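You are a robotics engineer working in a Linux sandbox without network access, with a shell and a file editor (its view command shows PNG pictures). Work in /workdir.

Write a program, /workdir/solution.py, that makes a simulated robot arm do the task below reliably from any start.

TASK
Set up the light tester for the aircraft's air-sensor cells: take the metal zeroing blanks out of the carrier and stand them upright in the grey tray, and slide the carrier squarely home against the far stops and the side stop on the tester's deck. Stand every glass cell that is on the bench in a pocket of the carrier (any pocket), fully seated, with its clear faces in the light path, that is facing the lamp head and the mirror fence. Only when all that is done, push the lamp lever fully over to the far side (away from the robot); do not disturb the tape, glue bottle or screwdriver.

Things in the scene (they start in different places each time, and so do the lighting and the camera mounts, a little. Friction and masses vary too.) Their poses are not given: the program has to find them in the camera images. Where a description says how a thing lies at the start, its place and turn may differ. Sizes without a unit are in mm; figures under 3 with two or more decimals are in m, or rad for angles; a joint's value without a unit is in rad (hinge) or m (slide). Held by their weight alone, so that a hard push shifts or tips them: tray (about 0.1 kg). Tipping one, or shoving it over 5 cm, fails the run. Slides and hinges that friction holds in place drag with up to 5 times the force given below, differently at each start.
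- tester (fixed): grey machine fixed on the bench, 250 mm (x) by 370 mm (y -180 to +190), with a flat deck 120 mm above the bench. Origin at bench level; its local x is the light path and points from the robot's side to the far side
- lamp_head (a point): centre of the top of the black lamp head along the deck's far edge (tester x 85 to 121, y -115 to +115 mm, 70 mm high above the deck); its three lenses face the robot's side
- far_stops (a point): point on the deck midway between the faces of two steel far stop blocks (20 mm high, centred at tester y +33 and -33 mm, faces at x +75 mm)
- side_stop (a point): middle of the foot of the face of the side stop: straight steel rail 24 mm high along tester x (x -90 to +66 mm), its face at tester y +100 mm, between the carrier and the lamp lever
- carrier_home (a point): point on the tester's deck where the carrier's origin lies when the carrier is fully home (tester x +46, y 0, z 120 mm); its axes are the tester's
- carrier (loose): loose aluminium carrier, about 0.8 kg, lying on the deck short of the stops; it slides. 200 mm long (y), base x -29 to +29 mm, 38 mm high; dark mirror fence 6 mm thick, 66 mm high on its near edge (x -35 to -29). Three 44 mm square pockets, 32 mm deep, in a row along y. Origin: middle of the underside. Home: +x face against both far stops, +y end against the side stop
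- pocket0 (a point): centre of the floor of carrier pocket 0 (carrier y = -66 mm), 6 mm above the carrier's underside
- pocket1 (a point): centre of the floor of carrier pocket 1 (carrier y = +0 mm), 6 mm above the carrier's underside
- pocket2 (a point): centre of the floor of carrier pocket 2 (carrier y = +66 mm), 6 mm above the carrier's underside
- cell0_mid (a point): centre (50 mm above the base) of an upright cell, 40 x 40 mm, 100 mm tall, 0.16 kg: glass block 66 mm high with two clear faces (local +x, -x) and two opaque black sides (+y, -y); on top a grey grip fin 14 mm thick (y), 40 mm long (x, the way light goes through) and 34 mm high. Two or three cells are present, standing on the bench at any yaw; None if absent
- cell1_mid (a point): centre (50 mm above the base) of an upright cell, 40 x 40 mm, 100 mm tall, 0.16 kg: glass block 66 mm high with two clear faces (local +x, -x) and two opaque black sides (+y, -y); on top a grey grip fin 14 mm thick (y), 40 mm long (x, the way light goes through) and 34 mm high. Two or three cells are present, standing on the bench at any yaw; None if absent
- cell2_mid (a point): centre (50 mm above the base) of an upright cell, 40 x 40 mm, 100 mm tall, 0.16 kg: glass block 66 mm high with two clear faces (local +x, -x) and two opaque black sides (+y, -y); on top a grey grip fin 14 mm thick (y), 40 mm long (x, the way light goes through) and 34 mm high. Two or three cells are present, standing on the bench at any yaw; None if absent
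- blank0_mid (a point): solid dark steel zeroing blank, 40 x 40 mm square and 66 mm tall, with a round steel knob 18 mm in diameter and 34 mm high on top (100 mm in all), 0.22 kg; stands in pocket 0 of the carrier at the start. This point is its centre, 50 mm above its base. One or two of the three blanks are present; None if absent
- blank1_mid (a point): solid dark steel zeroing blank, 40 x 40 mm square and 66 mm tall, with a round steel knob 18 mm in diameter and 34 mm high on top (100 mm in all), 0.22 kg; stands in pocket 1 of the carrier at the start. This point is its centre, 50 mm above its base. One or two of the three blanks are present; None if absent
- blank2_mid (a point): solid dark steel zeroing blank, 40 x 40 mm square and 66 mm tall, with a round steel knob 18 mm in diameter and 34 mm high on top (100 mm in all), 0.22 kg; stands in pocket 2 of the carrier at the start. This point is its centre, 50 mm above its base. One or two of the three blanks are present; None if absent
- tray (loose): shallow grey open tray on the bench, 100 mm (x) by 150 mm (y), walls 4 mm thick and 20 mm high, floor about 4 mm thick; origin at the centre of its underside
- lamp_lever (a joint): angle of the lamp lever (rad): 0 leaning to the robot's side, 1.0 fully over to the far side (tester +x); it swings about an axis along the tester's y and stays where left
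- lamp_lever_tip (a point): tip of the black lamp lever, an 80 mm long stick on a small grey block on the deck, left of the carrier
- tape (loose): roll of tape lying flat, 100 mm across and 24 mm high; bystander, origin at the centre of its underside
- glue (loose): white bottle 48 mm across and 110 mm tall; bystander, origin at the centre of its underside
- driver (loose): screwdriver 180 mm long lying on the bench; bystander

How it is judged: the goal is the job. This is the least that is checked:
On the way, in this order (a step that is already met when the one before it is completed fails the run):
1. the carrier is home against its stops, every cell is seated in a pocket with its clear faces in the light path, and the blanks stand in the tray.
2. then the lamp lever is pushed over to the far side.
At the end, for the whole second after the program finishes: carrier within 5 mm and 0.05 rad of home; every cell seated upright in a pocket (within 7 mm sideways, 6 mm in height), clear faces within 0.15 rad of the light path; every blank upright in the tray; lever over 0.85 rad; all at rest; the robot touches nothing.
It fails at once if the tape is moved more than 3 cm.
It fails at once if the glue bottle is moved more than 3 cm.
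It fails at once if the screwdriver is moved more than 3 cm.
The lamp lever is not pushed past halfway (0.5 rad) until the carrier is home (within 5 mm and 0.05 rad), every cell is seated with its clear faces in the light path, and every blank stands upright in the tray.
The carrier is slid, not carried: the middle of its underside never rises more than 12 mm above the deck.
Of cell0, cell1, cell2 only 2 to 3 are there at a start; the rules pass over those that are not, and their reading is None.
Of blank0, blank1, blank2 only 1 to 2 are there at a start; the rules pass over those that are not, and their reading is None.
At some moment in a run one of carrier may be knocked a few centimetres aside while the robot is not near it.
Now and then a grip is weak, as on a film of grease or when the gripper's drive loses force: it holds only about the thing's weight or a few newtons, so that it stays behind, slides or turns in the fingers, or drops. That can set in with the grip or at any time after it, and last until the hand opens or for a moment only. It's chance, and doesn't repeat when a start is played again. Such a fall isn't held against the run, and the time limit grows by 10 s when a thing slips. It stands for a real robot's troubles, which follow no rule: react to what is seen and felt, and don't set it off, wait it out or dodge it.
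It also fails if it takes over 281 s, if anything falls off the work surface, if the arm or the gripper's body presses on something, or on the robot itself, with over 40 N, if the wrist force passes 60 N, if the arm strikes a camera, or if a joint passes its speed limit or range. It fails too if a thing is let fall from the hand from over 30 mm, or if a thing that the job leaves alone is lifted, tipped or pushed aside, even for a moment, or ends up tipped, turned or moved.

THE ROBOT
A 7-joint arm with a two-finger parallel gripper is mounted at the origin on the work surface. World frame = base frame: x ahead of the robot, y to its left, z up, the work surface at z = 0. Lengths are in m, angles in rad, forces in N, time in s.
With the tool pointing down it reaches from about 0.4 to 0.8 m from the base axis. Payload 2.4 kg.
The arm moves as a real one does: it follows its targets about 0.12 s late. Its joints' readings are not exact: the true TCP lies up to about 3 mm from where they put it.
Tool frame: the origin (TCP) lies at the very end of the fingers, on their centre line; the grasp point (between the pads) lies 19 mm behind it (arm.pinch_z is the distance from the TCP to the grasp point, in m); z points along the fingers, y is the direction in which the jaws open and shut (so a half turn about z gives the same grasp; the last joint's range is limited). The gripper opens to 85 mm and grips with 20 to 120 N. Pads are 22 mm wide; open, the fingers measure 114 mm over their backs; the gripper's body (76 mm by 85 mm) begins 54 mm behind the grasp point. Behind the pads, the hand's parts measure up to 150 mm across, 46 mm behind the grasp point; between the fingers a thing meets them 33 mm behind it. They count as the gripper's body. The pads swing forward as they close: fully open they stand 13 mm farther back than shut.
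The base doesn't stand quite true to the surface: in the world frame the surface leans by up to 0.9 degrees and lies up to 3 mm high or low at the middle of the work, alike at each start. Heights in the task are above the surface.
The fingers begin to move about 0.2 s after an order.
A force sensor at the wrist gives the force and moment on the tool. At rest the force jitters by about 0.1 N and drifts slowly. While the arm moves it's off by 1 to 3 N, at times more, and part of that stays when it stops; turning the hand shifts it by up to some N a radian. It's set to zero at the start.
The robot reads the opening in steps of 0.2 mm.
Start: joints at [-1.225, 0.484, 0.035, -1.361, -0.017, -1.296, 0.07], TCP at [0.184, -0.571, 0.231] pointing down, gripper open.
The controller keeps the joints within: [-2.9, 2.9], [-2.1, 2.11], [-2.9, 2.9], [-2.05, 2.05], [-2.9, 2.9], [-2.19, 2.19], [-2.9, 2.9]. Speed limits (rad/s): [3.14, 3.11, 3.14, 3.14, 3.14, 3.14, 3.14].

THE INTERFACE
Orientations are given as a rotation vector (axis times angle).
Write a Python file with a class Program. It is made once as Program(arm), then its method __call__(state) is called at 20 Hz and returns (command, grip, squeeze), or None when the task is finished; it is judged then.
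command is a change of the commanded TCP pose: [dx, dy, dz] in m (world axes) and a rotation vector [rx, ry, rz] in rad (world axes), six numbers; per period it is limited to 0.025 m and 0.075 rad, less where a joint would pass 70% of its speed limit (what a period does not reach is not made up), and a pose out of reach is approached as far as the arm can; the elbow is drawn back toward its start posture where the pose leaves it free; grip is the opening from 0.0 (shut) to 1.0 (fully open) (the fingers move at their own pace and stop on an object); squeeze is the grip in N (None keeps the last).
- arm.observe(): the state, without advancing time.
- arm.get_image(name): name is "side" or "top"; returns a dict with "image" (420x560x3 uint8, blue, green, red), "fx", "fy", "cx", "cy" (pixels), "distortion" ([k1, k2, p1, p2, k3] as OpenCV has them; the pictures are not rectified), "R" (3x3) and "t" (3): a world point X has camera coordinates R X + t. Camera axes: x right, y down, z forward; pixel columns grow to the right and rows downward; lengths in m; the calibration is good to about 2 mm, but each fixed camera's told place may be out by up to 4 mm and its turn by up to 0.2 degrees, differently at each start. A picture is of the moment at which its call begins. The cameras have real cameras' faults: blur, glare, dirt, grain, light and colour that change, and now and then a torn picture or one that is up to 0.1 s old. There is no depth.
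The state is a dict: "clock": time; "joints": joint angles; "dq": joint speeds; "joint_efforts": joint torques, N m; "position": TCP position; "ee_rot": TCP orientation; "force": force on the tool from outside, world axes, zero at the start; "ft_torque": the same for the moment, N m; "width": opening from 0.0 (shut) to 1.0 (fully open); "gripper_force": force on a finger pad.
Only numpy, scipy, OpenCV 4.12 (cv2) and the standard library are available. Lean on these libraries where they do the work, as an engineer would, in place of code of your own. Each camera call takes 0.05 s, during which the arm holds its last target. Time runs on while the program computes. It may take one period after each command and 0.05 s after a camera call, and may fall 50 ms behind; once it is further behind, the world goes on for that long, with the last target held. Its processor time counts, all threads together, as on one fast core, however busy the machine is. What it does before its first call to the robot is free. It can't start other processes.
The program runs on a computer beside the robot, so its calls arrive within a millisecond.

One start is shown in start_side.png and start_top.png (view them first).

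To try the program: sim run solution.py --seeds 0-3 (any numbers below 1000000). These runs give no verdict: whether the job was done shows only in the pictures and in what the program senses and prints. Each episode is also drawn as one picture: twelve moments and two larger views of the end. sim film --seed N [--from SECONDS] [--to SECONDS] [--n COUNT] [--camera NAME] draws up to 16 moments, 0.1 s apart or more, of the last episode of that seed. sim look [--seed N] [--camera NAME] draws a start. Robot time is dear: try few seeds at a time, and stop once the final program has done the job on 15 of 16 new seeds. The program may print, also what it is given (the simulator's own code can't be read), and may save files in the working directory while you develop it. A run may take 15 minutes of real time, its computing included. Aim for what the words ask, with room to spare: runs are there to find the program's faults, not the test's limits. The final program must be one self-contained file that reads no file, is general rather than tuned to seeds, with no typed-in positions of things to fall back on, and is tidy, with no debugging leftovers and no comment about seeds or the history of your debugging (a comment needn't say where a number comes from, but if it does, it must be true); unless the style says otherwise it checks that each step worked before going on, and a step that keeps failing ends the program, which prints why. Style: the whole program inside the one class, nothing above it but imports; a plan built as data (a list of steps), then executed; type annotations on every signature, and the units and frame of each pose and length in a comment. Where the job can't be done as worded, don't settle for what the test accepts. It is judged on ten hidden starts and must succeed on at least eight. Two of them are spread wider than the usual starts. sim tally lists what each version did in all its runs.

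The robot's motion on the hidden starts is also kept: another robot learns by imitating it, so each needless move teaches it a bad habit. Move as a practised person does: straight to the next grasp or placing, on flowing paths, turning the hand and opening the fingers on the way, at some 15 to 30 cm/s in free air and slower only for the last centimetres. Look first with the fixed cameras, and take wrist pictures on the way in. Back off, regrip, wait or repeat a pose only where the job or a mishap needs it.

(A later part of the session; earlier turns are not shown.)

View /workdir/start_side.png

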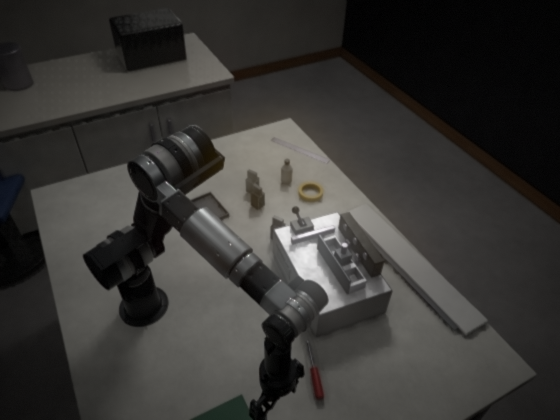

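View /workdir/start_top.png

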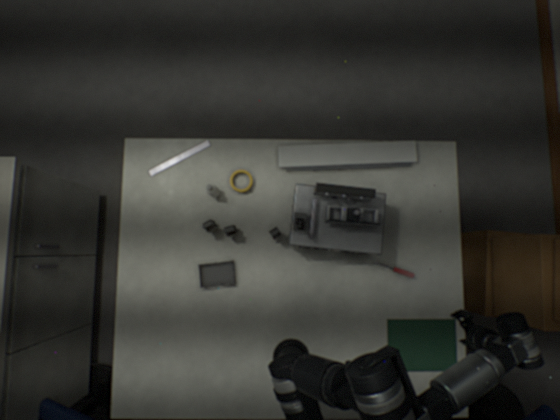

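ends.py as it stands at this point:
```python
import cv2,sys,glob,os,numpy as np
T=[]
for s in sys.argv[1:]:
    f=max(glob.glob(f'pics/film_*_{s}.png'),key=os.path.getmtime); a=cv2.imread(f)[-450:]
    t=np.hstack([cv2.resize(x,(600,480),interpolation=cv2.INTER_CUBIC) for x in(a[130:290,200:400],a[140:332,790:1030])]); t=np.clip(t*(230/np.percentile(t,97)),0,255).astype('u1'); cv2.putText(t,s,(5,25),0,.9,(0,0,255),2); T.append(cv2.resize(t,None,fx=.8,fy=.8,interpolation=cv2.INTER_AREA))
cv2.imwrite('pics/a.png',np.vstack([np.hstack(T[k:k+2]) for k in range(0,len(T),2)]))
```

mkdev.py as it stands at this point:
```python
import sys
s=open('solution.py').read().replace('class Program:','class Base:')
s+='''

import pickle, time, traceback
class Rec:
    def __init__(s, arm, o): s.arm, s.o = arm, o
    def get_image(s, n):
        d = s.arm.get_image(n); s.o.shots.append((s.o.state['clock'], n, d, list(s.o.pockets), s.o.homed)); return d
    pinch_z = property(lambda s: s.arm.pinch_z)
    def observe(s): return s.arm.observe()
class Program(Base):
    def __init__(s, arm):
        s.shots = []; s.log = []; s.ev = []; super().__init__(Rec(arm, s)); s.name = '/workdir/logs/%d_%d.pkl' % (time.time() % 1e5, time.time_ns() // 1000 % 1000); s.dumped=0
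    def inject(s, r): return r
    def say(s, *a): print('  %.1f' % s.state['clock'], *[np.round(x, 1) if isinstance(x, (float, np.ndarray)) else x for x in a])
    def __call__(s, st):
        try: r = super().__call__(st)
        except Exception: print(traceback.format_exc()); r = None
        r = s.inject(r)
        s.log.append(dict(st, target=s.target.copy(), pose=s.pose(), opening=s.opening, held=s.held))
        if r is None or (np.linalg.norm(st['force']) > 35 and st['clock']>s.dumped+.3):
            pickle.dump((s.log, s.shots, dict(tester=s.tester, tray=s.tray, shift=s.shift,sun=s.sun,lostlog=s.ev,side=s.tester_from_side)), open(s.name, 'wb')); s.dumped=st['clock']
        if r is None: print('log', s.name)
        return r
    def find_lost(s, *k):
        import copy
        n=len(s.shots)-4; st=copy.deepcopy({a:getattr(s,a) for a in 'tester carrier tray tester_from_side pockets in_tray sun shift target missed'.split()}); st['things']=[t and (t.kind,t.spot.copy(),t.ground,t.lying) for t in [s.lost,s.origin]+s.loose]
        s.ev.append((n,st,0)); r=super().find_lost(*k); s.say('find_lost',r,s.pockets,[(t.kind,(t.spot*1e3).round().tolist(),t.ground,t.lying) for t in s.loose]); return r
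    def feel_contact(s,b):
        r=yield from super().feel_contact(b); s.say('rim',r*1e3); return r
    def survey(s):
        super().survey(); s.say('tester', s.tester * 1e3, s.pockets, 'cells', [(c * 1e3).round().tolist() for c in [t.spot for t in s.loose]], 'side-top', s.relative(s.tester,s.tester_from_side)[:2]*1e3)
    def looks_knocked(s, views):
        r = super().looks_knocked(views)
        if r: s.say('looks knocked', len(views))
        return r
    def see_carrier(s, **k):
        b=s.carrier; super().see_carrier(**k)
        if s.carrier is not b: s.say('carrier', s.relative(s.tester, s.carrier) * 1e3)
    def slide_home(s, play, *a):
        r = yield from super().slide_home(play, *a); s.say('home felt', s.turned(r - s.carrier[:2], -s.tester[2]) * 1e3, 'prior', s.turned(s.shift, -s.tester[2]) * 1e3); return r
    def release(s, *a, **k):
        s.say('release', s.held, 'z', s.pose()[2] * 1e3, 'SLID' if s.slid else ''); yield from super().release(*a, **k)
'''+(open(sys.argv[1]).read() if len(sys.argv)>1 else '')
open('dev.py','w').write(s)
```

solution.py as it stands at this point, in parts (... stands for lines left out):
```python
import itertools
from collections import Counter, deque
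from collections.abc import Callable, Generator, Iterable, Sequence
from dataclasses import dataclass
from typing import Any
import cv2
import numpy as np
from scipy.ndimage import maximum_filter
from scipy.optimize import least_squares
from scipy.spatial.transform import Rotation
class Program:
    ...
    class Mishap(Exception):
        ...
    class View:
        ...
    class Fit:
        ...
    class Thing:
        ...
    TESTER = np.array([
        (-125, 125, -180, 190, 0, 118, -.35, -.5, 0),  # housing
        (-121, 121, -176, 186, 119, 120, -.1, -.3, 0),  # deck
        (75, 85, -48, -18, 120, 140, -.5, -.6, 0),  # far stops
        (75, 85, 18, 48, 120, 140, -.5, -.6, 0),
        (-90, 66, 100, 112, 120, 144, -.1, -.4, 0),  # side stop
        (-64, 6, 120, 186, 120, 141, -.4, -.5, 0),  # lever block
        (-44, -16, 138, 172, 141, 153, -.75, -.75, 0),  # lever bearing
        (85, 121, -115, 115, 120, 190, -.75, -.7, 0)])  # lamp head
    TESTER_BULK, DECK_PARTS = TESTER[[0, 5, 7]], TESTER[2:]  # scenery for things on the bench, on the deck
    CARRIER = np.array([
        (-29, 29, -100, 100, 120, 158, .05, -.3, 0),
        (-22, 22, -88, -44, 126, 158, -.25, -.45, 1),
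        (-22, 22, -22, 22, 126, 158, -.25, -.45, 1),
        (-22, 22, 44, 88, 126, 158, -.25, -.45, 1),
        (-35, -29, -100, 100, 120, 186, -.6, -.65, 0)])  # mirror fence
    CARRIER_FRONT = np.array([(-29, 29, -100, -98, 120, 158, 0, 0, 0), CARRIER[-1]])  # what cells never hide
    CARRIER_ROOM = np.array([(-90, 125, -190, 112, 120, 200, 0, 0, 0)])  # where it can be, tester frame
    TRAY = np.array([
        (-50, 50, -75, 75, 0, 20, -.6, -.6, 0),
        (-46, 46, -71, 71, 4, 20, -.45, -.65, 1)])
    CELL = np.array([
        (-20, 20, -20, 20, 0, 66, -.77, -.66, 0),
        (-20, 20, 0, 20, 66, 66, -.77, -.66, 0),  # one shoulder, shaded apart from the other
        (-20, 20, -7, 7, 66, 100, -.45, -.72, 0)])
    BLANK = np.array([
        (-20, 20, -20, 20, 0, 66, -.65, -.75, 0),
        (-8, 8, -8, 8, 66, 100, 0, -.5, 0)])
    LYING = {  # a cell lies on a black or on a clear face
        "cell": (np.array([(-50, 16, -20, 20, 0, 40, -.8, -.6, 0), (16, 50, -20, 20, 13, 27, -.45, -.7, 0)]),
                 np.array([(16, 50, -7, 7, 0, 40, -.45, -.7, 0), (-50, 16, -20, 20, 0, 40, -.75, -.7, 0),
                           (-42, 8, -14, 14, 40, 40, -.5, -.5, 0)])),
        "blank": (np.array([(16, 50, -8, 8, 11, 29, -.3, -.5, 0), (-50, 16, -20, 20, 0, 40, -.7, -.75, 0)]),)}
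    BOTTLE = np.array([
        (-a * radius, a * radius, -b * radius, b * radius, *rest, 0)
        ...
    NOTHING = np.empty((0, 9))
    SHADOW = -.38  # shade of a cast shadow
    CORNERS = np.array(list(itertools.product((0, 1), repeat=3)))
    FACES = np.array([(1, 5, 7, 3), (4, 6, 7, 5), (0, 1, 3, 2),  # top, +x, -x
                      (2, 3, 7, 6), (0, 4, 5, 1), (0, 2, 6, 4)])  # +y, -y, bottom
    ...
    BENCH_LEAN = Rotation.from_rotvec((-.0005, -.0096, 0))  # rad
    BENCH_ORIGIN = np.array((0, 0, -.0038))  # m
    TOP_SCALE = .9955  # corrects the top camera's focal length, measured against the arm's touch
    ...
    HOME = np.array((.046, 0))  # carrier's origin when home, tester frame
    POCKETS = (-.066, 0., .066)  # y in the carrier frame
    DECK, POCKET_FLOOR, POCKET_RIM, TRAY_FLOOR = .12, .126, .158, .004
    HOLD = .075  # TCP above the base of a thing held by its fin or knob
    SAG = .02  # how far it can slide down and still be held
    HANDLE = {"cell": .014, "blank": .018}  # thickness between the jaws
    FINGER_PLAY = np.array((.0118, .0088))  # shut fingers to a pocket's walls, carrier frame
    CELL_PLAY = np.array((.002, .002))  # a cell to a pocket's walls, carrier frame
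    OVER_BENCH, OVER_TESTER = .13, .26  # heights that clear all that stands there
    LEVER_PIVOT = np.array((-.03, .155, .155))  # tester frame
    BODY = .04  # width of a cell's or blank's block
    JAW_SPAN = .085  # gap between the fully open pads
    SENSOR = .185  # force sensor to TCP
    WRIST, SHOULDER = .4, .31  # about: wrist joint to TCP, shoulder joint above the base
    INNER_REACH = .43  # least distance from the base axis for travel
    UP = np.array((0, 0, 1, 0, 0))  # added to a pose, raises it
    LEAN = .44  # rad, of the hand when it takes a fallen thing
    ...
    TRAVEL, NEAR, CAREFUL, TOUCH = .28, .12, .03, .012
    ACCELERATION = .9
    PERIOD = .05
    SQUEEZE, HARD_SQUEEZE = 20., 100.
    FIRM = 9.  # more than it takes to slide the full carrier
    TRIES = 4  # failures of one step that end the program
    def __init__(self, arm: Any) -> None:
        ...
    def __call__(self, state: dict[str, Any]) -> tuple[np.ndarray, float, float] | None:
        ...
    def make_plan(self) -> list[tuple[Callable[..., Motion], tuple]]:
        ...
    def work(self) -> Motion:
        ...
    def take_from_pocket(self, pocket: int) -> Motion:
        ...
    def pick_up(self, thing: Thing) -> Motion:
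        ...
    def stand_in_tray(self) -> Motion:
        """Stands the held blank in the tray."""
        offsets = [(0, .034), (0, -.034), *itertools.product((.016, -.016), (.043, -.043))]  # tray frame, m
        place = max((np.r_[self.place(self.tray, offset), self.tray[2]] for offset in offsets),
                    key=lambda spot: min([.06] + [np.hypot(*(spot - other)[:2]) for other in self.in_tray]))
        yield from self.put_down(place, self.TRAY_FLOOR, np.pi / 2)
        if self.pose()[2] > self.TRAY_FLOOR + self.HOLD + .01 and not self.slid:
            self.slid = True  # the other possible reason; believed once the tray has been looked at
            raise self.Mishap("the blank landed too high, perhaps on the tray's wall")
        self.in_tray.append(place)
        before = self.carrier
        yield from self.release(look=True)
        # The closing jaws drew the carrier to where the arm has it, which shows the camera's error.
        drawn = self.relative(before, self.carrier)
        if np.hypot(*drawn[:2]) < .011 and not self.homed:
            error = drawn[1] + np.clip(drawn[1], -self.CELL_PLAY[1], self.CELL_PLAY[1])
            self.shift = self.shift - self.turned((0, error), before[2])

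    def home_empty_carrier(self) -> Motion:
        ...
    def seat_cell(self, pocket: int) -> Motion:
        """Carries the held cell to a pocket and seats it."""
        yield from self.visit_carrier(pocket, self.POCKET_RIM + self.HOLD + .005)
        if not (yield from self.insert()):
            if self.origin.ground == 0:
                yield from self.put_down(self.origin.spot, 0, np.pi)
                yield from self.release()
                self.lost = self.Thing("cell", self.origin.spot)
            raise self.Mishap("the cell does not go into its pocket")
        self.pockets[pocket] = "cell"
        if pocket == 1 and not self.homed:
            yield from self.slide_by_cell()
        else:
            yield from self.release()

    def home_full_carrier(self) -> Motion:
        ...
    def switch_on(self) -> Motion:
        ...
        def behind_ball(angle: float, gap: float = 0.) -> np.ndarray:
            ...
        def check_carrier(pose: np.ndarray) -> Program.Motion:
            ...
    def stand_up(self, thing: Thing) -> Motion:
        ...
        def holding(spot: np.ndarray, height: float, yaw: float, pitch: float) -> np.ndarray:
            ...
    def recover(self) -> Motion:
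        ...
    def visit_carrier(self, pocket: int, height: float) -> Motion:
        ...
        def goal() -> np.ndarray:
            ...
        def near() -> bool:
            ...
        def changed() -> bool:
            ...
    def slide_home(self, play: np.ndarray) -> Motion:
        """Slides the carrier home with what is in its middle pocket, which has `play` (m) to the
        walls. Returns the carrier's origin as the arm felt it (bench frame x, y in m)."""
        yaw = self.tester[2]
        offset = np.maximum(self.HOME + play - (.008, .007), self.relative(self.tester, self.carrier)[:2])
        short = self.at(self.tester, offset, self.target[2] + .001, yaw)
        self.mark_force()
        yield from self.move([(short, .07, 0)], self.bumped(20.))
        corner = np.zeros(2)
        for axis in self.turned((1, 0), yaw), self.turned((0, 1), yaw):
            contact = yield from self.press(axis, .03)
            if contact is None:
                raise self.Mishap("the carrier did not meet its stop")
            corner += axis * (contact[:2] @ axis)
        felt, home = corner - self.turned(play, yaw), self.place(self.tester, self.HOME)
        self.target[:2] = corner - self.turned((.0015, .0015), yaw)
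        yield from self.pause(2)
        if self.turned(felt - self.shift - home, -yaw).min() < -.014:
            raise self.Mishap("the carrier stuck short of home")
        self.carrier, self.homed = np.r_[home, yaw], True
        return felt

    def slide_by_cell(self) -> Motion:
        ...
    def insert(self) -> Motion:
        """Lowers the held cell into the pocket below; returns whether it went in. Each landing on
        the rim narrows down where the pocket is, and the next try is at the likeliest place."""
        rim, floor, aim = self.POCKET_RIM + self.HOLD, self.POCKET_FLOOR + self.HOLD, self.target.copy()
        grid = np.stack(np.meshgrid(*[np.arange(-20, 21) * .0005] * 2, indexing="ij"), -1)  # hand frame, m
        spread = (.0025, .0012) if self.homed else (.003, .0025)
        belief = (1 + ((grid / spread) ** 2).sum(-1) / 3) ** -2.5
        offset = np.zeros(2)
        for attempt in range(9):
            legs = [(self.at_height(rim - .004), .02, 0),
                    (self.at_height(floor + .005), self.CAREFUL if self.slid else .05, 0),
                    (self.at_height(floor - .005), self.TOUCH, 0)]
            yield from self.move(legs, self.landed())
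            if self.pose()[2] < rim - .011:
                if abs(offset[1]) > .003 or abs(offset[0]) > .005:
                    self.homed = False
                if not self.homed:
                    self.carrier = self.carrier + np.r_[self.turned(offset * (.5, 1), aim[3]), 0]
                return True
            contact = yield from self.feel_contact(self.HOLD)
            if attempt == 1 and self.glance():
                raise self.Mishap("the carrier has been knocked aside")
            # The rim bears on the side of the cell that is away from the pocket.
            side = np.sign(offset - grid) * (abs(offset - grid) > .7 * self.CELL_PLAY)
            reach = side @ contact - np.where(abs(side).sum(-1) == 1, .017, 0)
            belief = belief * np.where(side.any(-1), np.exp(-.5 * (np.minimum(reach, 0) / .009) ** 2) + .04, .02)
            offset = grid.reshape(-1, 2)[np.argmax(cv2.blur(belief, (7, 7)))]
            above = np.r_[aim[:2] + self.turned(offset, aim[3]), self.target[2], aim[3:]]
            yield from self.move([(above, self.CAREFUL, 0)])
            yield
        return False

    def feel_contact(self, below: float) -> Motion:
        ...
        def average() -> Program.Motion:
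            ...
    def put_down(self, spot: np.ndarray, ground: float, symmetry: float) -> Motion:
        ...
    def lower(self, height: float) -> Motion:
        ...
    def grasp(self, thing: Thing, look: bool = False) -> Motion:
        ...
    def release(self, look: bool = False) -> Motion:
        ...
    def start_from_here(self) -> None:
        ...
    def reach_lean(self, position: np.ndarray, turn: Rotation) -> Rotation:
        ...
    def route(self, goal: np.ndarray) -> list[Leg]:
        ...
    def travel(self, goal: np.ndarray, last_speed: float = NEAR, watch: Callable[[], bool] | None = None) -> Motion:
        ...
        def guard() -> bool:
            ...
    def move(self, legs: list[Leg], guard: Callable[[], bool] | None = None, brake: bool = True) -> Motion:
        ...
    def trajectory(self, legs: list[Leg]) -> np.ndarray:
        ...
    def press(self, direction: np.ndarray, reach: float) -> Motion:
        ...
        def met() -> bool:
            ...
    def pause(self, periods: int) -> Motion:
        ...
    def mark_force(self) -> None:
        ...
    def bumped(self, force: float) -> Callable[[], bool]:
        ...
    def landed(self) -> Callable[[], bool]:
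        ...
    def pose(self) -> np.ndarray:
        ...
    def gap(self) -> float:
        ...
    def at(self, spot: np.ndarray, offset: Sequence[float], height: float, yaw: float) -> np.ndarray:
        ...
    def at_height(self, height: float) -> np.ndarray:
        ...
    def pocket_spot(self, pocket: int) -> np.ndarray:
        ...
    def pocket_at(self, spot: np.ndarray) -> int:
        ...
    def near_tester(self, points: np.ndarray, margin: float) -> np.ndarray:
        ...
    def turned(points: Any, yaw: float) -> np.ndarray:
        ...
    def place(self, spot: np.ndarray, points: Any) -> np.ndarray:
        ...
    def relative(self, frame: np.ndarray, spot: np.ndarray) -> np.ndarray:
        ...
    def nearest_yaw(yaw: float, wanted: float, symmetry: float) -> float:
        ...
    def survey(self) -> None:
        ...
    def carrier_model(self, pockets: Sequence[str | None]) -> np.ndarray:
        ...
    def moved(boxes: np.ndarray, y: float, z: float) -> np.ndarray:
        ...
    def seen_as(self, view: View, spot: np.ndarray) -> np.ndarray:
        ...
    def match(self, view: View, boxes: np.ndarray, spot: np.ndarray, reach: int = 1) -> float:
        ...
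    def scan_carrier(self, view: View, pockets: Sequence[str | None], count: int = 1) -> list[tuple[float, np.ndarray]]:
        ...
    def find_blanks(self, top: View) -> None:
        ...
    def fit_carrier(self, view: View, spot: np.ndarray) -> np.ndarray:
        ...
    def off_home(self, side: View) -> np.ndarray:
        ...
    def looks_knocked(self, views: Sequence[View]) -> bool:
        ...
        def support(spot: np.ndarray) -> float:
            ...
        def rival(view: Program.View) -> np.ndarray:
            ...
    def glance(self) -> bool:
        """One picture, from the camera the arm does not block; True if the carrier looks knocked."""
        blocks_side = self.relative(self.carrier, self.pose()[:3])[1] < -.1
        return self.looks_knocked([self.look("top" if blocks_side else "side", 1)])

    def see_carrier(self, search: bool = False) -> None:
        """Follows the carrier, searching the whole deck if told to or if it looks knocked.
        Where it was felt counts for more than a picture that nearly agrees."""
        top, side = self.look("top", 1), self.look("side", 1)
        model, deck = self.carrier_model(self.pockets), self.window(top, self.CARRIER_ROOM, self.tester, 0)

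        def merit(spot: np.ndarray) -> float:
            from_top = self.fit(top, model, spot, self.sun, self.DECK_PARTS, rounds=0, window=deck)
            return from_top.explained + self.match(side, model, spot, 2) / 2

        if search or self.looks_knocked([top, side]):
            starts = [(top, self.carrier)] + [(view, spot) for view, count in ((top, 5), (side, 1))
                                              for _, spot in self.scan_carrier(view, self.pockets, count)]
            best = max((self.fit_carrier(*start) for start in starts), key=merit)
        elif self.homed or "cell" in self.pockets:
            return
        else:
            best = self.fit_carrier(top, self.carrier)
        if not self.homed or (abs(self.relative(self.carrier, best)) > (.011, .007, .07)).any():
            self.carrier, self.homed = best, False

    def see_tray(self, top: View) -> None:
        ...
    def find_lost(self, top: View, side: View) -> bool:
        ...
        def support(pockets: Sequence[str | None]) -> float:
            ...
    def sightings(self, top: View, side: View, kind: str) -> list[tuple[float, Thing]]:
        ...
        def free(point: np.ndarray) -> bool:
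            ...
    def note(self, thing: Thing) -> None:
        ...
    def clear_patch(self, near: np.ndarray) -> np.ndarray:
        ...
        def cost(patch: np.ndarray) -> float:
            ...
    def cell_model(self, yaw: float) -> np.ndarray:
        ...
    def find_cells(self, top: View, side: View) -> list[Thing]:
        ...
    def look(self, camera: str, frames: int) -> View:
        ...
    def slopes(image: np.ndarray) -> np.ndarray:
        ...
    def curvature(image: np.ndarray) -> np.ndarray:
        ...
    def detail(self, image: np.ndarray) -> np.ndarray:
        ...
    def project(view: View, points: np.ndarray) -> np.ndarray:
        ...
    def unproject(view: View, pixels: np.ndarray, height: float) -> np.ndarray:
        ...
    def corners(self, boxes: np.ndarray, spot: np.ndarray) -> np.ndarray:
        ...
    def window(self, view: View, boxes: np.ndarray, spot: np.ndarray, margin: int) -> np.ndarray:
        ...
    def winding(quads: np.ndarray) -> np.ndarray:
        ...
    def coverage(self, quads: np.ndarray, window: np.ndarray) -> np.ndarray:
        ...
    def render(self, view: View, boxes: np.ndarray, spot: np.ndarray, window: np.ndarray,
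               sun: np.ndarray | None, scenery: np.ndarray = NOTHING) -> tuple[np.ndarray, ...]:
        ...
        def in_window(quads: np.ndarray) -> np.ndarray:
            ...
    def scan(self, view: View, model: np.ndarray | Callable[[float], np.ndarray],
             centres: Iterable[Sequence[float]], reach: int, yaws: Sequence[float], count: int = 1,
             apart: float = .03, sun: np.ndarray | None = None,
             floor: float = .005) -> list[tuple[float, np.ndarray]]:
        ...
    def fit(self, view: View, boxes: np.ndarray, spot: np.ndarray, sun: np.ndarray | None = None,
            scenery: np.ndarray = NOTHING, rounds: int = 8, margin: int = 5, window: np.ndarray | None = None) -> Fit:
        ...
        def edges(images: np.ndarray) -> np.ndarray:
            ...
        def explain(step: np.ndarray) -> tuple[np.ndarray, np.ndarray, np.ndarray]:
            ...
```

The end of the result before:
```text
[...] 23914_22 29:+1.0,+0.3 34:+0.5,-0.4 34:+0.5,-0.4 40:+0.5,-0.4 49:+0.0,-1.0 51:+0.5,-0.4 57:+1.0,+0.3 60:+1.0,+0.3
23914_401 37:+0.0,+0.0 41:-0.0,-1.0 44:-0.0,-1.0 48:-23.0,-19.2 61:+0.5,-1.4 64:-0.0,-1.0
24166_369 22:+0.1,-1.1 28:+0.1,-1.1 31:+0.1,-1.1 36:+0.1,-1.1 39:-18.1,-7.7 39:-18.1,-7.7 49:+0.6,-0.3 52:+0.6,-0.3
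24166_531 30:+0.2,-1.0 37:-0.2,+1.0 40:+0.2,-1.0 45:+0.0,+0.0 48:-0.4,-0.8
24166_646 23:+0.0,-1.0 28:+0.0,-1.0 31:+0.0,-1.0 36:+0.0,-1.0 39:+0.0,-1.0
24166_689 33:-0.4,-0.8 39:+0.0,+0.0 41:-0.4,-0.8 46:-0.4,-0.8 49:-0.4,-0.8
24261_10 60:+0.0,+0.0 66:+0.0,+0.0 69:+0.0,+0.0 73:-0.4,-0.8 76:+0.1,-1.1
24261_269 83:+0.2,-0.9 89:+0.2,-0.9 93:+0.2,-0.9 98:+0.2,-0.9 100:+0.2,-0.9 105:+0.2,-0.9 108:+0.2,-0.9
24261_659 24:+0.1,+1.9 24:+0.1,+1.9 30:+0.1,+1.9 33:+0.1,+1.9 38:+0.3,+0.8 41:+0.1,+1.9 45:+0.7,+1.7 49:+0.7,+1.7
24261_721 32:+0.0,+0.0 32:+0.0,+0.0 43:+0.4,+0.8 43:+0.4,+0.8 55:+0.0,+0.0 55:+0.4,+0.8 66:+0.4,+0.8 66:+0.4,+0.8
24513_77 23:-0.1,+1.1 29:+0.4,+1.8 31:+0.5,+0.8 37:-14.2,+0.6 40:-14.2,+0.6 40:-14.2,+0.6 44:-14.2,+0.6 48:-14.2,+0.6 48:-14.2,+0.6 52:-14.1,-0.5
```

```bash
cd /workdir && python3 - <<'E'
exec(open('ed.py').read())
rep('''        return self.looks_knocked([self.look("top" if blocks_side else "side", 1)])''','''        view = self.look("top" if blocks_side else "side", 1)
        return (not blocks_side and self.nudged(view)) or self.looks_knocked([view])''')
rep('''    def looks_knocked(''','''    def nudged(self, side: View) -> bool:
        """Whether a carrier that was home has left it, be it only by a few millimetres."""
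        return self.homed and bool(np.hypot(*self.off_home(side)) > .0037)

    def looks_knocked(''')
rep('''        if search or self.looks_knocked([top, side]):''','''        nudged = self.nudged(side) and self.nudged(self.look("side", 1))  # one picture may be torn
        if search or nudged or self.looks_knocked([top, side]):''')
rep('''        if not self.homed or (abs(self.relative''','''        if nudged:
            shifted = self.carrier[:2] + self.off_home(side)
            if np.hypot(*(shifted - best[:2])) < .008:
                best[:2] = shifted
        if nudged or not self.homed or (abs(self.relative''')
rep('''        """Follows the carrier, searching the whole deck if told to or if it looks knocked.
        Where it was felt counts for more than a picture that nearly agrees."""''','''        """Follows the carrier, searching the whole deck if told to or if it seems to have moved."""''')
rep('''        self.carrier, self.homed = np.r_[home, yaw], True
''','''        self.carrier, self.homed, self.home_view = np.r_[home, yaw], True, self.look("side", 2)
''')
rep('''        self.target[:2] = corner - self.turned((.0015, .0015), yaw)
        yield from self.pause(2)
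''','''        self.target[:2] = corner - self.turned((.0015, .0015), yaw)
        yield
''')
rep('''                if abs(offset[1]) > .003 or abs(offset[0]) > .005:
                    self.homed = False
''','')
rep('self.HOLD + .01 and not','self.HOLD + .012 and not')
save()
s=open('mkdev.py').read()
rep("    def survey(s):","    def off_home(s,v):\n        r=super().off_home(v); s.say('off',s.turned(r,-s.tester[2])*1e3); return r\n    def survey(s):")
open('mkdev.py','w').write(s)
E
python3 mkdev.py && sim run dev.py --seeds 101-104
```

```text
seed 101: ran (61.73 s, 2.98 s of it while the program computed)
  peaks (forces smoothed over 0.04 s; joint_speed as a share of its limit): {'wrist_N': 15.91, 'joint_speed': 0.35}
  printed:
      0.0 tester [571.3 -92.8  27.9] [None, 'blank', None] cells [[581.0, 216.0, 2077.0], [431.0, 318.0, 293.0], [576.0, 321.0, 8.0]] side-top [-1.  -6.6]
      11.0 release blank z 79.4 
      11.1 carrier [ -0.3 -27.1 -35.8]
      17.9 home felt [-1.9 -2.7] prior [-0.3 -2. ]
      20.8 off [-0.1  1.1]
      23.1 off [-0.5 -0.8]
      26.1 release cell z 200.7 
      29.4 off [-0.1  1.1]
      31.9 off [-0.1  1.1]
      33.9 rim [ 0.2 -7.4]
      35.0 rim [ 1.6 -5. ]
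      35.0 off [-25.5  -0.3]
    35.0 s, seat_cell: the carrier has been knocked aside
      39.0 off [-25.5  -0.3]
      39.0 off [-25.5  -0.3]
      39.0 off [-25.5  -0.3]
      39.0 carrier [20.5 -0.3 -8.2]
      45.4 release cell z 201.0 
      55.2 home felt [-2.1 -1.6] prior [-1.9 -2.7]
      55.2 release None z 201.6 
      57.3 off [0. 0.]
      60.3 off [0. 0.]
    Done: blanks in the tray, cells seated, carrier home, lamp on.
    log /workdir/logs/24623_55.pkl
seed 102: ran (57.24 s, 2.49 s of it while the program computed)
  peaks (forces smoothed over 0.04 s; joint_speed as a share of its limit): {'wrist_N': 14.47, 'joint_speed': 0.23}
  printed:
      0.0 tester [590.1 -11.7 -74. ] [None, 'blank', 'blank'] cells [[567.0, 271.0, 208.0], [575.0, 357.0, 693.0], [384.0, 199.0, 562.0]] side-top [ -6.8 -16.6]
      11.0 release blank z 79.4 
      11.0 carrier [  9.8 -40.4  18.1]
      18.7 release blank z 78.5 
      18.7 carrier [ 10.3 -40.4  15.9]
      25.1 home felt [-4.1 -5.1] prior [-2.  -5.3]
      27.8 off [-0.6  0.3]
      30.1 off [-0.6  0.3]
      32.9 release cell z 201.2 
      36.1 off [-0.2  1.1]
    37.0 s, seat_cell: the cell slipped out of the fingers
      38.1 off [-0.2  1.1]
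      40.5 off [-0.4 -0.9]
      43.0 release cell z 201.0 
      45.7 off [0.4 0.9]
      48.1 off [0.4 0.9]
      50.7 release cell z 201.6 
      52.7 off [0.9 1.7]
      55.8 off [1.1 0.6]
    Done: blanks in the tray, cells seated, carrier home, lamp on.
    log /workdir/logs/24623_818.pkl
seed 103: ran (58.1 s, 2.75 s of it while the program computed)
  peaks (forces smoothed over 0.04 s; joint_speed as a share of its limit): {'wrist_N': 18.57, 'joint_speed': 0.25}
  printed:
      0.0 tester [ 585.2 -142.3  144.5] ['blank', None, 'blank'] cells [[495.0, 141.0, 1178.0], [604.0, 302.0, 1099.0], [511.0, 224.0, 996.0]] side-top [-7.7  0. ]
      11.6 release blank z 79.5 
      11.7 carrier [ 15.2 -46.5  50.5]
      20.1 release blank z 78.8 
      20.2 carrier [ 15.3 -46.   51.1]
      27.0 home felt [-3.7 -8.6] prior [-1.9 -7.3]
      29.9 off [0.6 0.7]
      32.3 off [0. 0.]
      35.2 release cell z 201.3 
      38.6 off [0.6 0.7]
      41.2 off [-0.1 -1.1]
      43.7 release cell z 201.0 
      46.5 off [ 0.5 -0.4]
      48.9 off [-0.1 -1.1]
      51.6 release cell z 201.0 
      53.6 off [-0.1 -1.1]
      56.7 off [-0.1 -1.1]
    Done: blanks in the tray, cells seated, carrier home, lamp on.
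    log /workdir/logs/24623_155.pkl
seed 104: ran (45.02 s, 3.07 s of it while the program computed)
  peaks (forces smoothed over 0.04 s; joint_speed as a share of its limit): {'wrist_N': 14.97, 'joint_speed': 0.2}
  printed:
      0.0 tester [ 611.8 -112.5 -150.1] ['blank', None, None] cells [[585.0, 358.0, 3010.0], [583.0, 188.0, 866.0]] side-top [-8.9 -8.7]
      10.9 release blank z 79.2 
      11.0 carrier [  0.8 -32.3 -28.4]
      18.0 home felt [ 1.3 -3.5] prior [-2.6 -1.6]
      21.2 off [-0.2 -1.8]
      23.8 off [-0.2 -1.8]
      26.2 release cell z 201.0 
      28.9 off [ 0.2 -1. ]
      31.3 off [-40.7 -23.3]
      31.3 off [-40.7 -23.3]
      31.3 off [-40.7 -23.3]
      31.3 off [-40.7 -23.3]
      31.3 carrier [  7.8  -2.8 -24.1]
      34.5 rim [21.6  0.8]
      38.4 home felt [-0.8 -2.1] prior [ 1.3 -3.5]
      38.4 release None z 201.5 
      40.5 off [0.4 0.8]
      43.6 off [0.4 0.8]
    Done: blanks in the tray, cells seated, carrier home, lamp on.
    log /workdir/logs/24623_319.pkl
seed 101 drawn, picture: /workdir/pics/film_96_101.png
seed 102 drawn, picture: /workdir/pics/film_96_102.png
seed 103 drawn, picture: /workdir/pics/film_96_103.png
seed 104 drawn, picture: /workdir/pics/film_96_104.png
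4 run
```

```bash
cd /workdir && python3 - <<'E'
exec(open('ed.py').read())
rep('''        yield from self.visit_carrier(pocket, self.POCKET_RIM + self.HOLD + .005)
''','''        above = self.POCKET_RIM + self.HOLD + .005
        yield from self.visit_carrier(pocket, above)
        if self.homed and self.nudged(self.look("side", 1)):
            self.see_carrier()
            if not self.homed:
                yield from self.visit_carrier(pocket, above)
''')
between('''            best = max((self.fit_carrier(*start)''','''        elif self.homed or "cell"''','''            spots = [self.fit_carrier(*start) for start in starts]
            best = max(spots, key=merit)
            if nudged:
                # Over a short distance the shift between two pictures is truer than any fit.
                shifted = self.carrier + np.r_[self.off_home(side), 0]
                near = np.hypot(*(shifted - best)[:2]) < .008
                best = np.r_[shifted[:2], best[2]] if near else max((best, shifted), key=merit)
''')
rep('''            spots = [self.fit_carrier(*start) for start in starts]
            best = max(spots, key=merit)''','''            best = max((self.fit_carrier(*start) for start in starts), key=merit)''')
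rep('''        if nudged:
            shifted = self.carrier[:2] + self.off_home(side)
            if np.hypot(*(shifted - best[:2])) < .008:
                best[:2] = shifted
''','')
save()
E
awk 'length>120' solution.py; sim run solution.py --seeds 200-207; python3 ends.py 200 201 202 203 204 205 206 207
```

View /workdir/pics/a.png

```text
seed 200: ran (49.3 s, 2.5 s of it while the program computed)
  peaks (forces smoothed over 0.04 s; joint_speed as a share of its limit): {'wrist_N': 14.57, 'joint_speed': 0.23}
  printed:
    Done: blanks in the tray, cells seated, carrier home, lamp on.
seed 201: ran (56.88 s, 2.38 s of it while the program computed)
  peaks (forces smoothed over 0.04 s; joint_speed as a share of its limit): {'wrist_N': 20.49, 'joint_speed': 0.25}
  printed:
    Done: blanks in the tray, cells seated, carrier home, lamp on.
seed 202: ran (45.47 s, 2.92 s of it while the program computed)
  peaks (forces smoothed over 0.04 s; joint_speed as a share of its limit): {'wrist_N': 14.81, 'joint_speed': 0.24}
  printed:
    Done: blanks in the tray, cells seated, carrier home, lamp on.
seed 203: ran (50.69 s, 2.79 s of it while the program computed)
  peaks (forces smoothed over 0.04 s; joint_speed as a share of its limit): {'wrist_N': 18.28, 'joint_speed': 0.25}
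  printed:
    Done: blanks in the tray, cells seated, carrier home, lamp on.
seed 204: ran (58.72 s, 2.47 s of it while the program computed)
  peaks (forces smoothed over 0.04 s; joint_speed as a share of its limit): {'wrist_N': 19.28, 'joint_speed': 0.2}
  printed:
    Done: blanks in the tray, cells seated, carrier home, lamp on.
seed 205: ran (57.55 s, 3.45 s of it while the program computed)
  peaks (forces smoothed over 0.04 s; joint_speed as a share of its limit): {'wrist_N': 16.29, 'joint_speed': 0.34}
  printed:
    6.7 s, stand_in_tray: the blank slipped out of the fingers
    8.7 s, stand_in_tray: the blank slipped out of the fingers
    Done: blanks in the tray, cells seated, carrier home, lamp on.
seed 206: ran (43.21 s, 2.41 s of it while the program computed)
  peaks (forces smoothed over 0.04 s; joint_speed as a share of its limit): {'wrist_N': 15.7, 'joint_speed': 0.23}
  printed:
    6.9 s, stand_in_tray: the blank slipped out of the fingers
    Done: blanks in the tray, cells seated, carrier home, lamp on.
seed 207: ran (51.77 s, 2.82 s of it while the program computed)
  peaks (forces smoothed over 0.04 s; joint_speed as a share of its limit): {'wrist_N': 17.47, 'joint_speed': 0.36}
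  printed:
    Done: blanks in the tray, cells seated, carrier home, lamp on.
seed 200 drawn, picture: /workdir/pics/film_104_200.png
seed 201 drawn, picture: /workdir/pics/film_104_201.png
seed 202 drawn, picture: /workdir/pics/film_104_202.png
seed 203 drawn, picture: /workdir/pics/film_104_203.png
seed 204 drawn, picture: /workdir/pics/film_104_204.png
seed 205 drawn, picture: /workdir/pics/film_104_205.png
seed 206 drawn, picture: /workdir/pics/film_104_206.png
seed 207 drawn, picture: /workdir/pics/film_104_207.png
8 run
```

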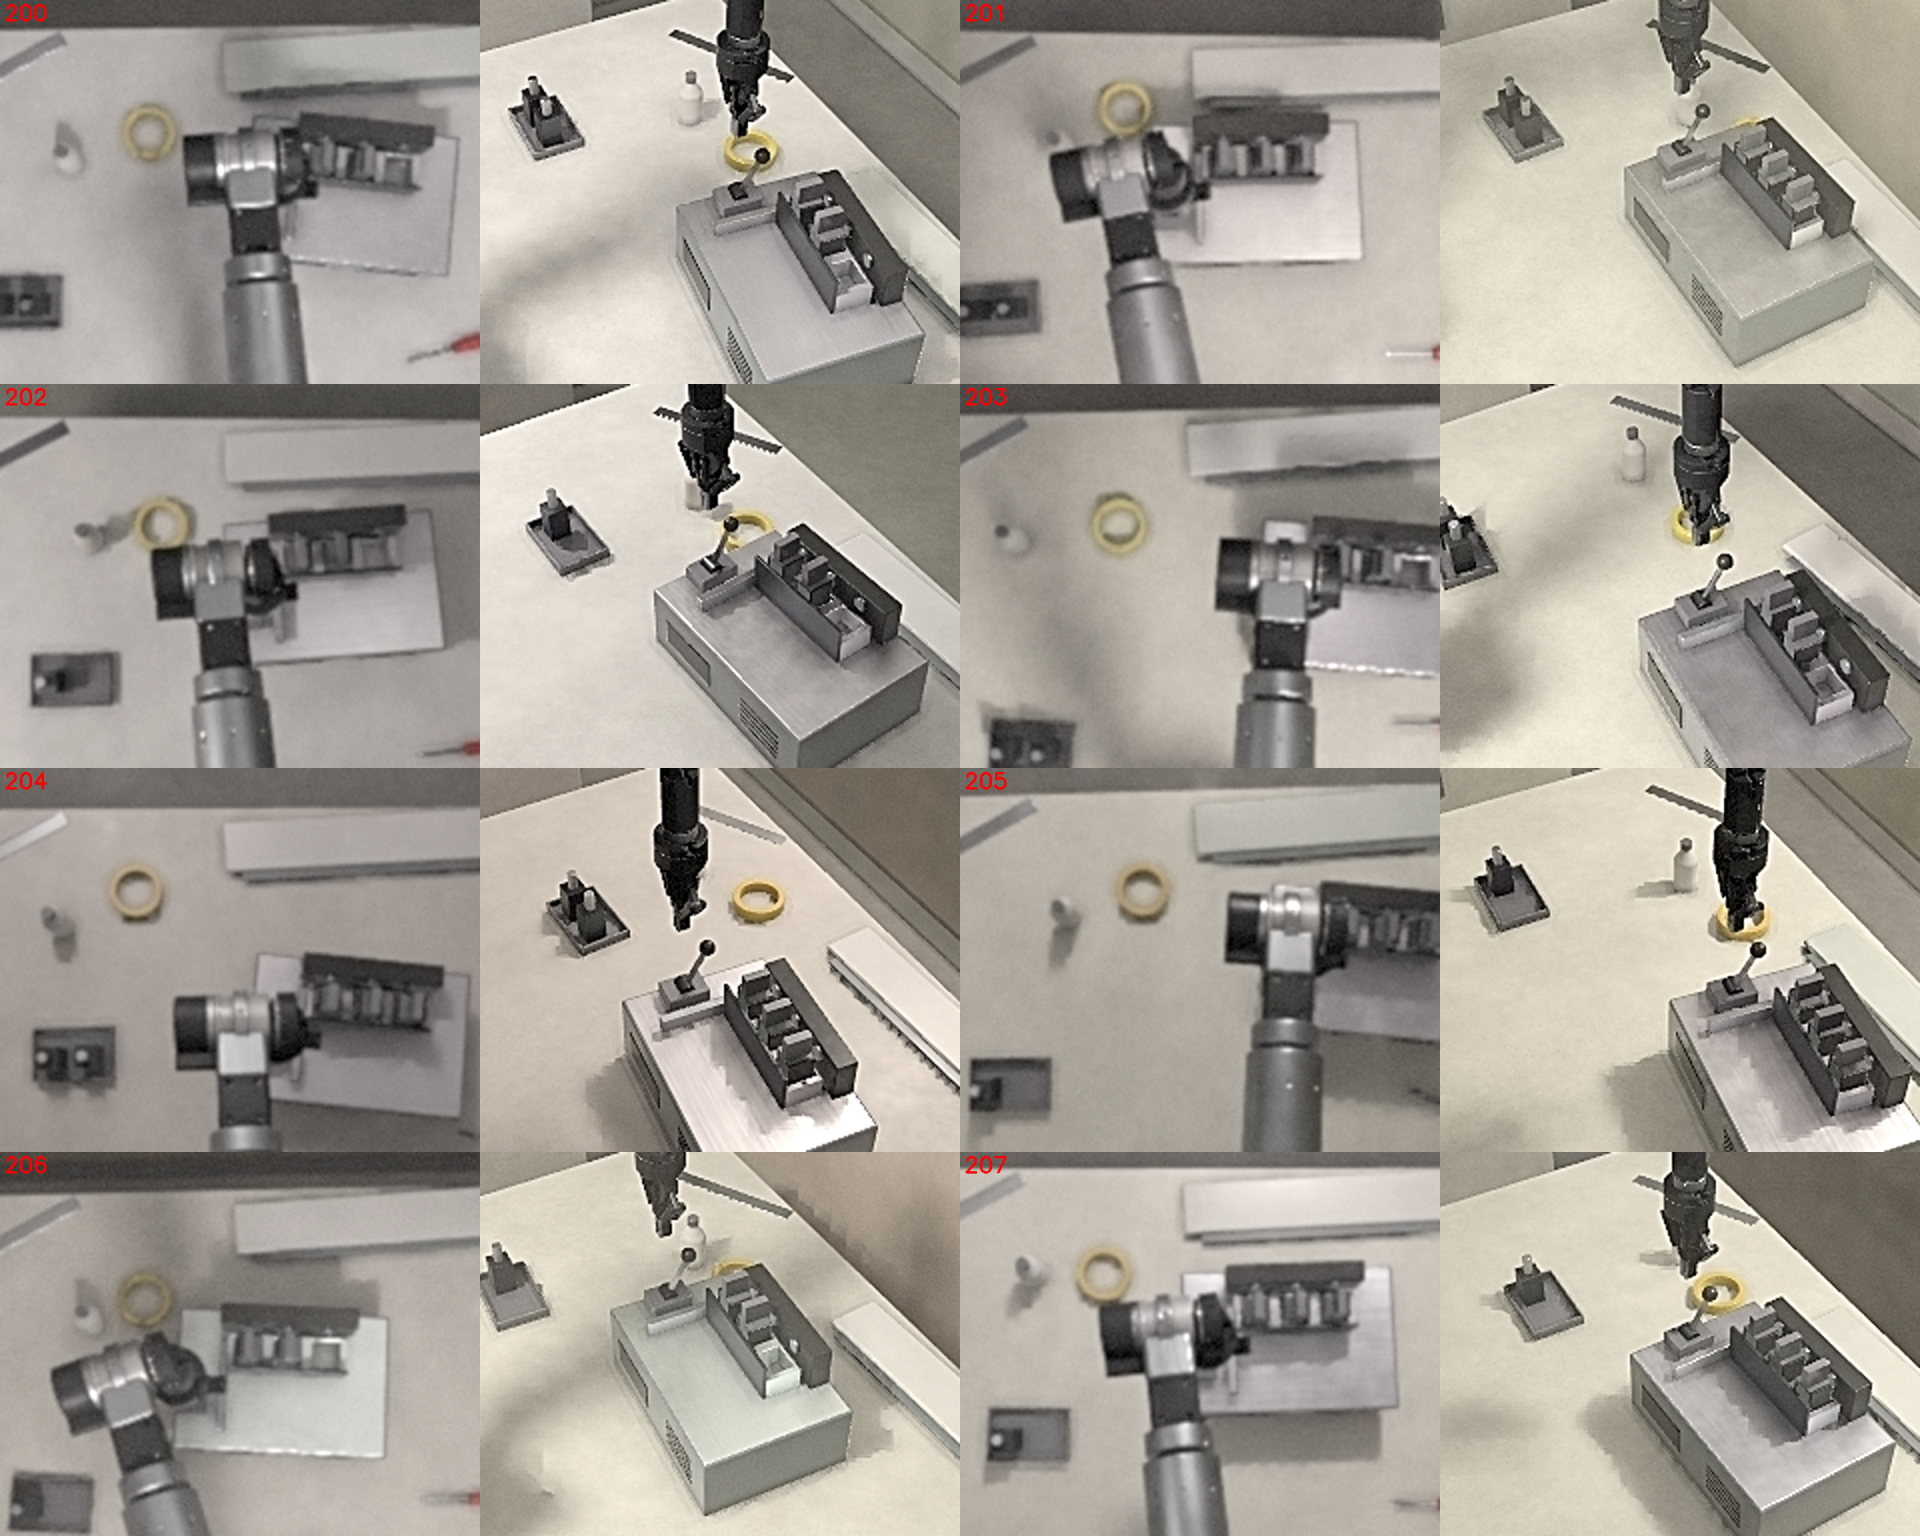

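```bash
cd /workdir && sim run solution.py --seeds 208-215; python3 ends.py 208 209 210 211 212 213 214 215; sim look --seed 200 --camera top
```

View /workdir/pics/a.png

```text
seed 208: ran (64.12 s, 3.37 s of it while the program computed)
  peaks (forces smoothed over 0.04 s; joint_speed as a share of its limit): {'wrist_N': 24.48, 'joint_speed': 0.27}
  printed:
    41.4 s, seat_cell: the cell slipped out of the fingers
    Done: blanks in the tray, cells seated, carrier home, lamp on.
seed 209: ran (47.85 s, 3.15 s of it while the program computed)
  peaks (forces smoothed over 0.04 s; joint_speed as a share of its limit): {'wrist_N': 15.76, 'joint_speed': 0.33}
  printed:
    Done: blanks in the tray, cells seated, carrier home, lamp on.
seed 210: ran (50.2 s, 2.85 s of it while the program computed)
  peaks (forces smoothed over 0.04 s; joint_speed as a share of its limit): {'wrist_N': 16.34, 'joint_speed': 0.33}
  printed:
    Done: blanks in the tray, cells seated, carrier home, lamp on.
seed 211: ran (74.34 s, 13.69 s of it while the program computed)
  peaks (forces smoothed over 0.04 s; joint_speed as a share of its limit): {'wrist_N': 29.83, 'joint_speed': 0.22}
  printed:
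    30.3 s, pick_up: the fingers shut to 0 mm, not on the cell
    43.2 s, pick_up: the fingers shut to 0 mm, not on the cell
    47.6 s, look: the cell is not to be found
    50.1 s, look: the cell is not to be found
    60.5 s, pick_up: the fingers shut to 0 mm, not on the cell
    73.0 s, pick_up: the fingers shut to 0 mm, not on the cell
    Stopping: pick_up has failed 4 times.
seed 212: ran (63.27 s, 3.52 s of it while the program computed)
  peaks (forces smoothed over 0.04 s; joint_speed as a share of its limit): {'wrist_N': 16.81, 'joint_speed': 0.25}
  printed:
    40.2 s, seat_cell: the cell slipped out of the fingers
    Done: blanks in the tray, cells seated, carrier home, lamp on.
seed 213: ran (57.8 s, 2.45 s of it while the program computed)
  peaks (forces smoothed over 0.04 s; joint_speed as a share of its limit): {'wrist_N': 15.52, 'joint_speed': 0.22}
  printed:
    Done: blanks in the tray, cells seated, carrier home, lamp on.
seed 214: ran (46.48 s, 2.33 s of it while the program computed)
  peaks (forces smoothed over 0.04 s; joint_speed as a share of its limit): {'wrist_N': 18.09, 'joint_speed': 0.31}
  printed:
    Done: blanks in the tray, cells seated, carrier home, lamp on.
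seed 215: ran (66.15 s, 3.75 s of it while the program computed)
  peaks (forces smoothed over 0.04 s; joint_speed as a share of its limit): {'wrist_N': 14.28, 'joint_speed': 0.28}
  printed:
    15.3 s, stand_in_tray: the blank slipped out of the fingers
    Done: blanks in the tray, cells seated, carrier home, lamp on.
seed 208 drawn, picture: /workdir/pics/film_112_208.png
seed 209 drawn, picture: /workdir/pics/film_112_209.png
seed 210 drawn, picture: /workdir/pics/film_112_210.png
seed 211 drawn, picture: /workdir/pics/film_112_211.png
seed 212 drawn, picture: /workdir/pics/film_112_212.png
seed 213 drawn, picture: /workdir/pics/film_112_213.png
seed 214 drawn, picture: /workdir/pics/film_112_214.png
seed 215 drawn, picture: /workdir/pics/film_112_215.png
8 run
picture: /workdir/pics/look_3.png
```

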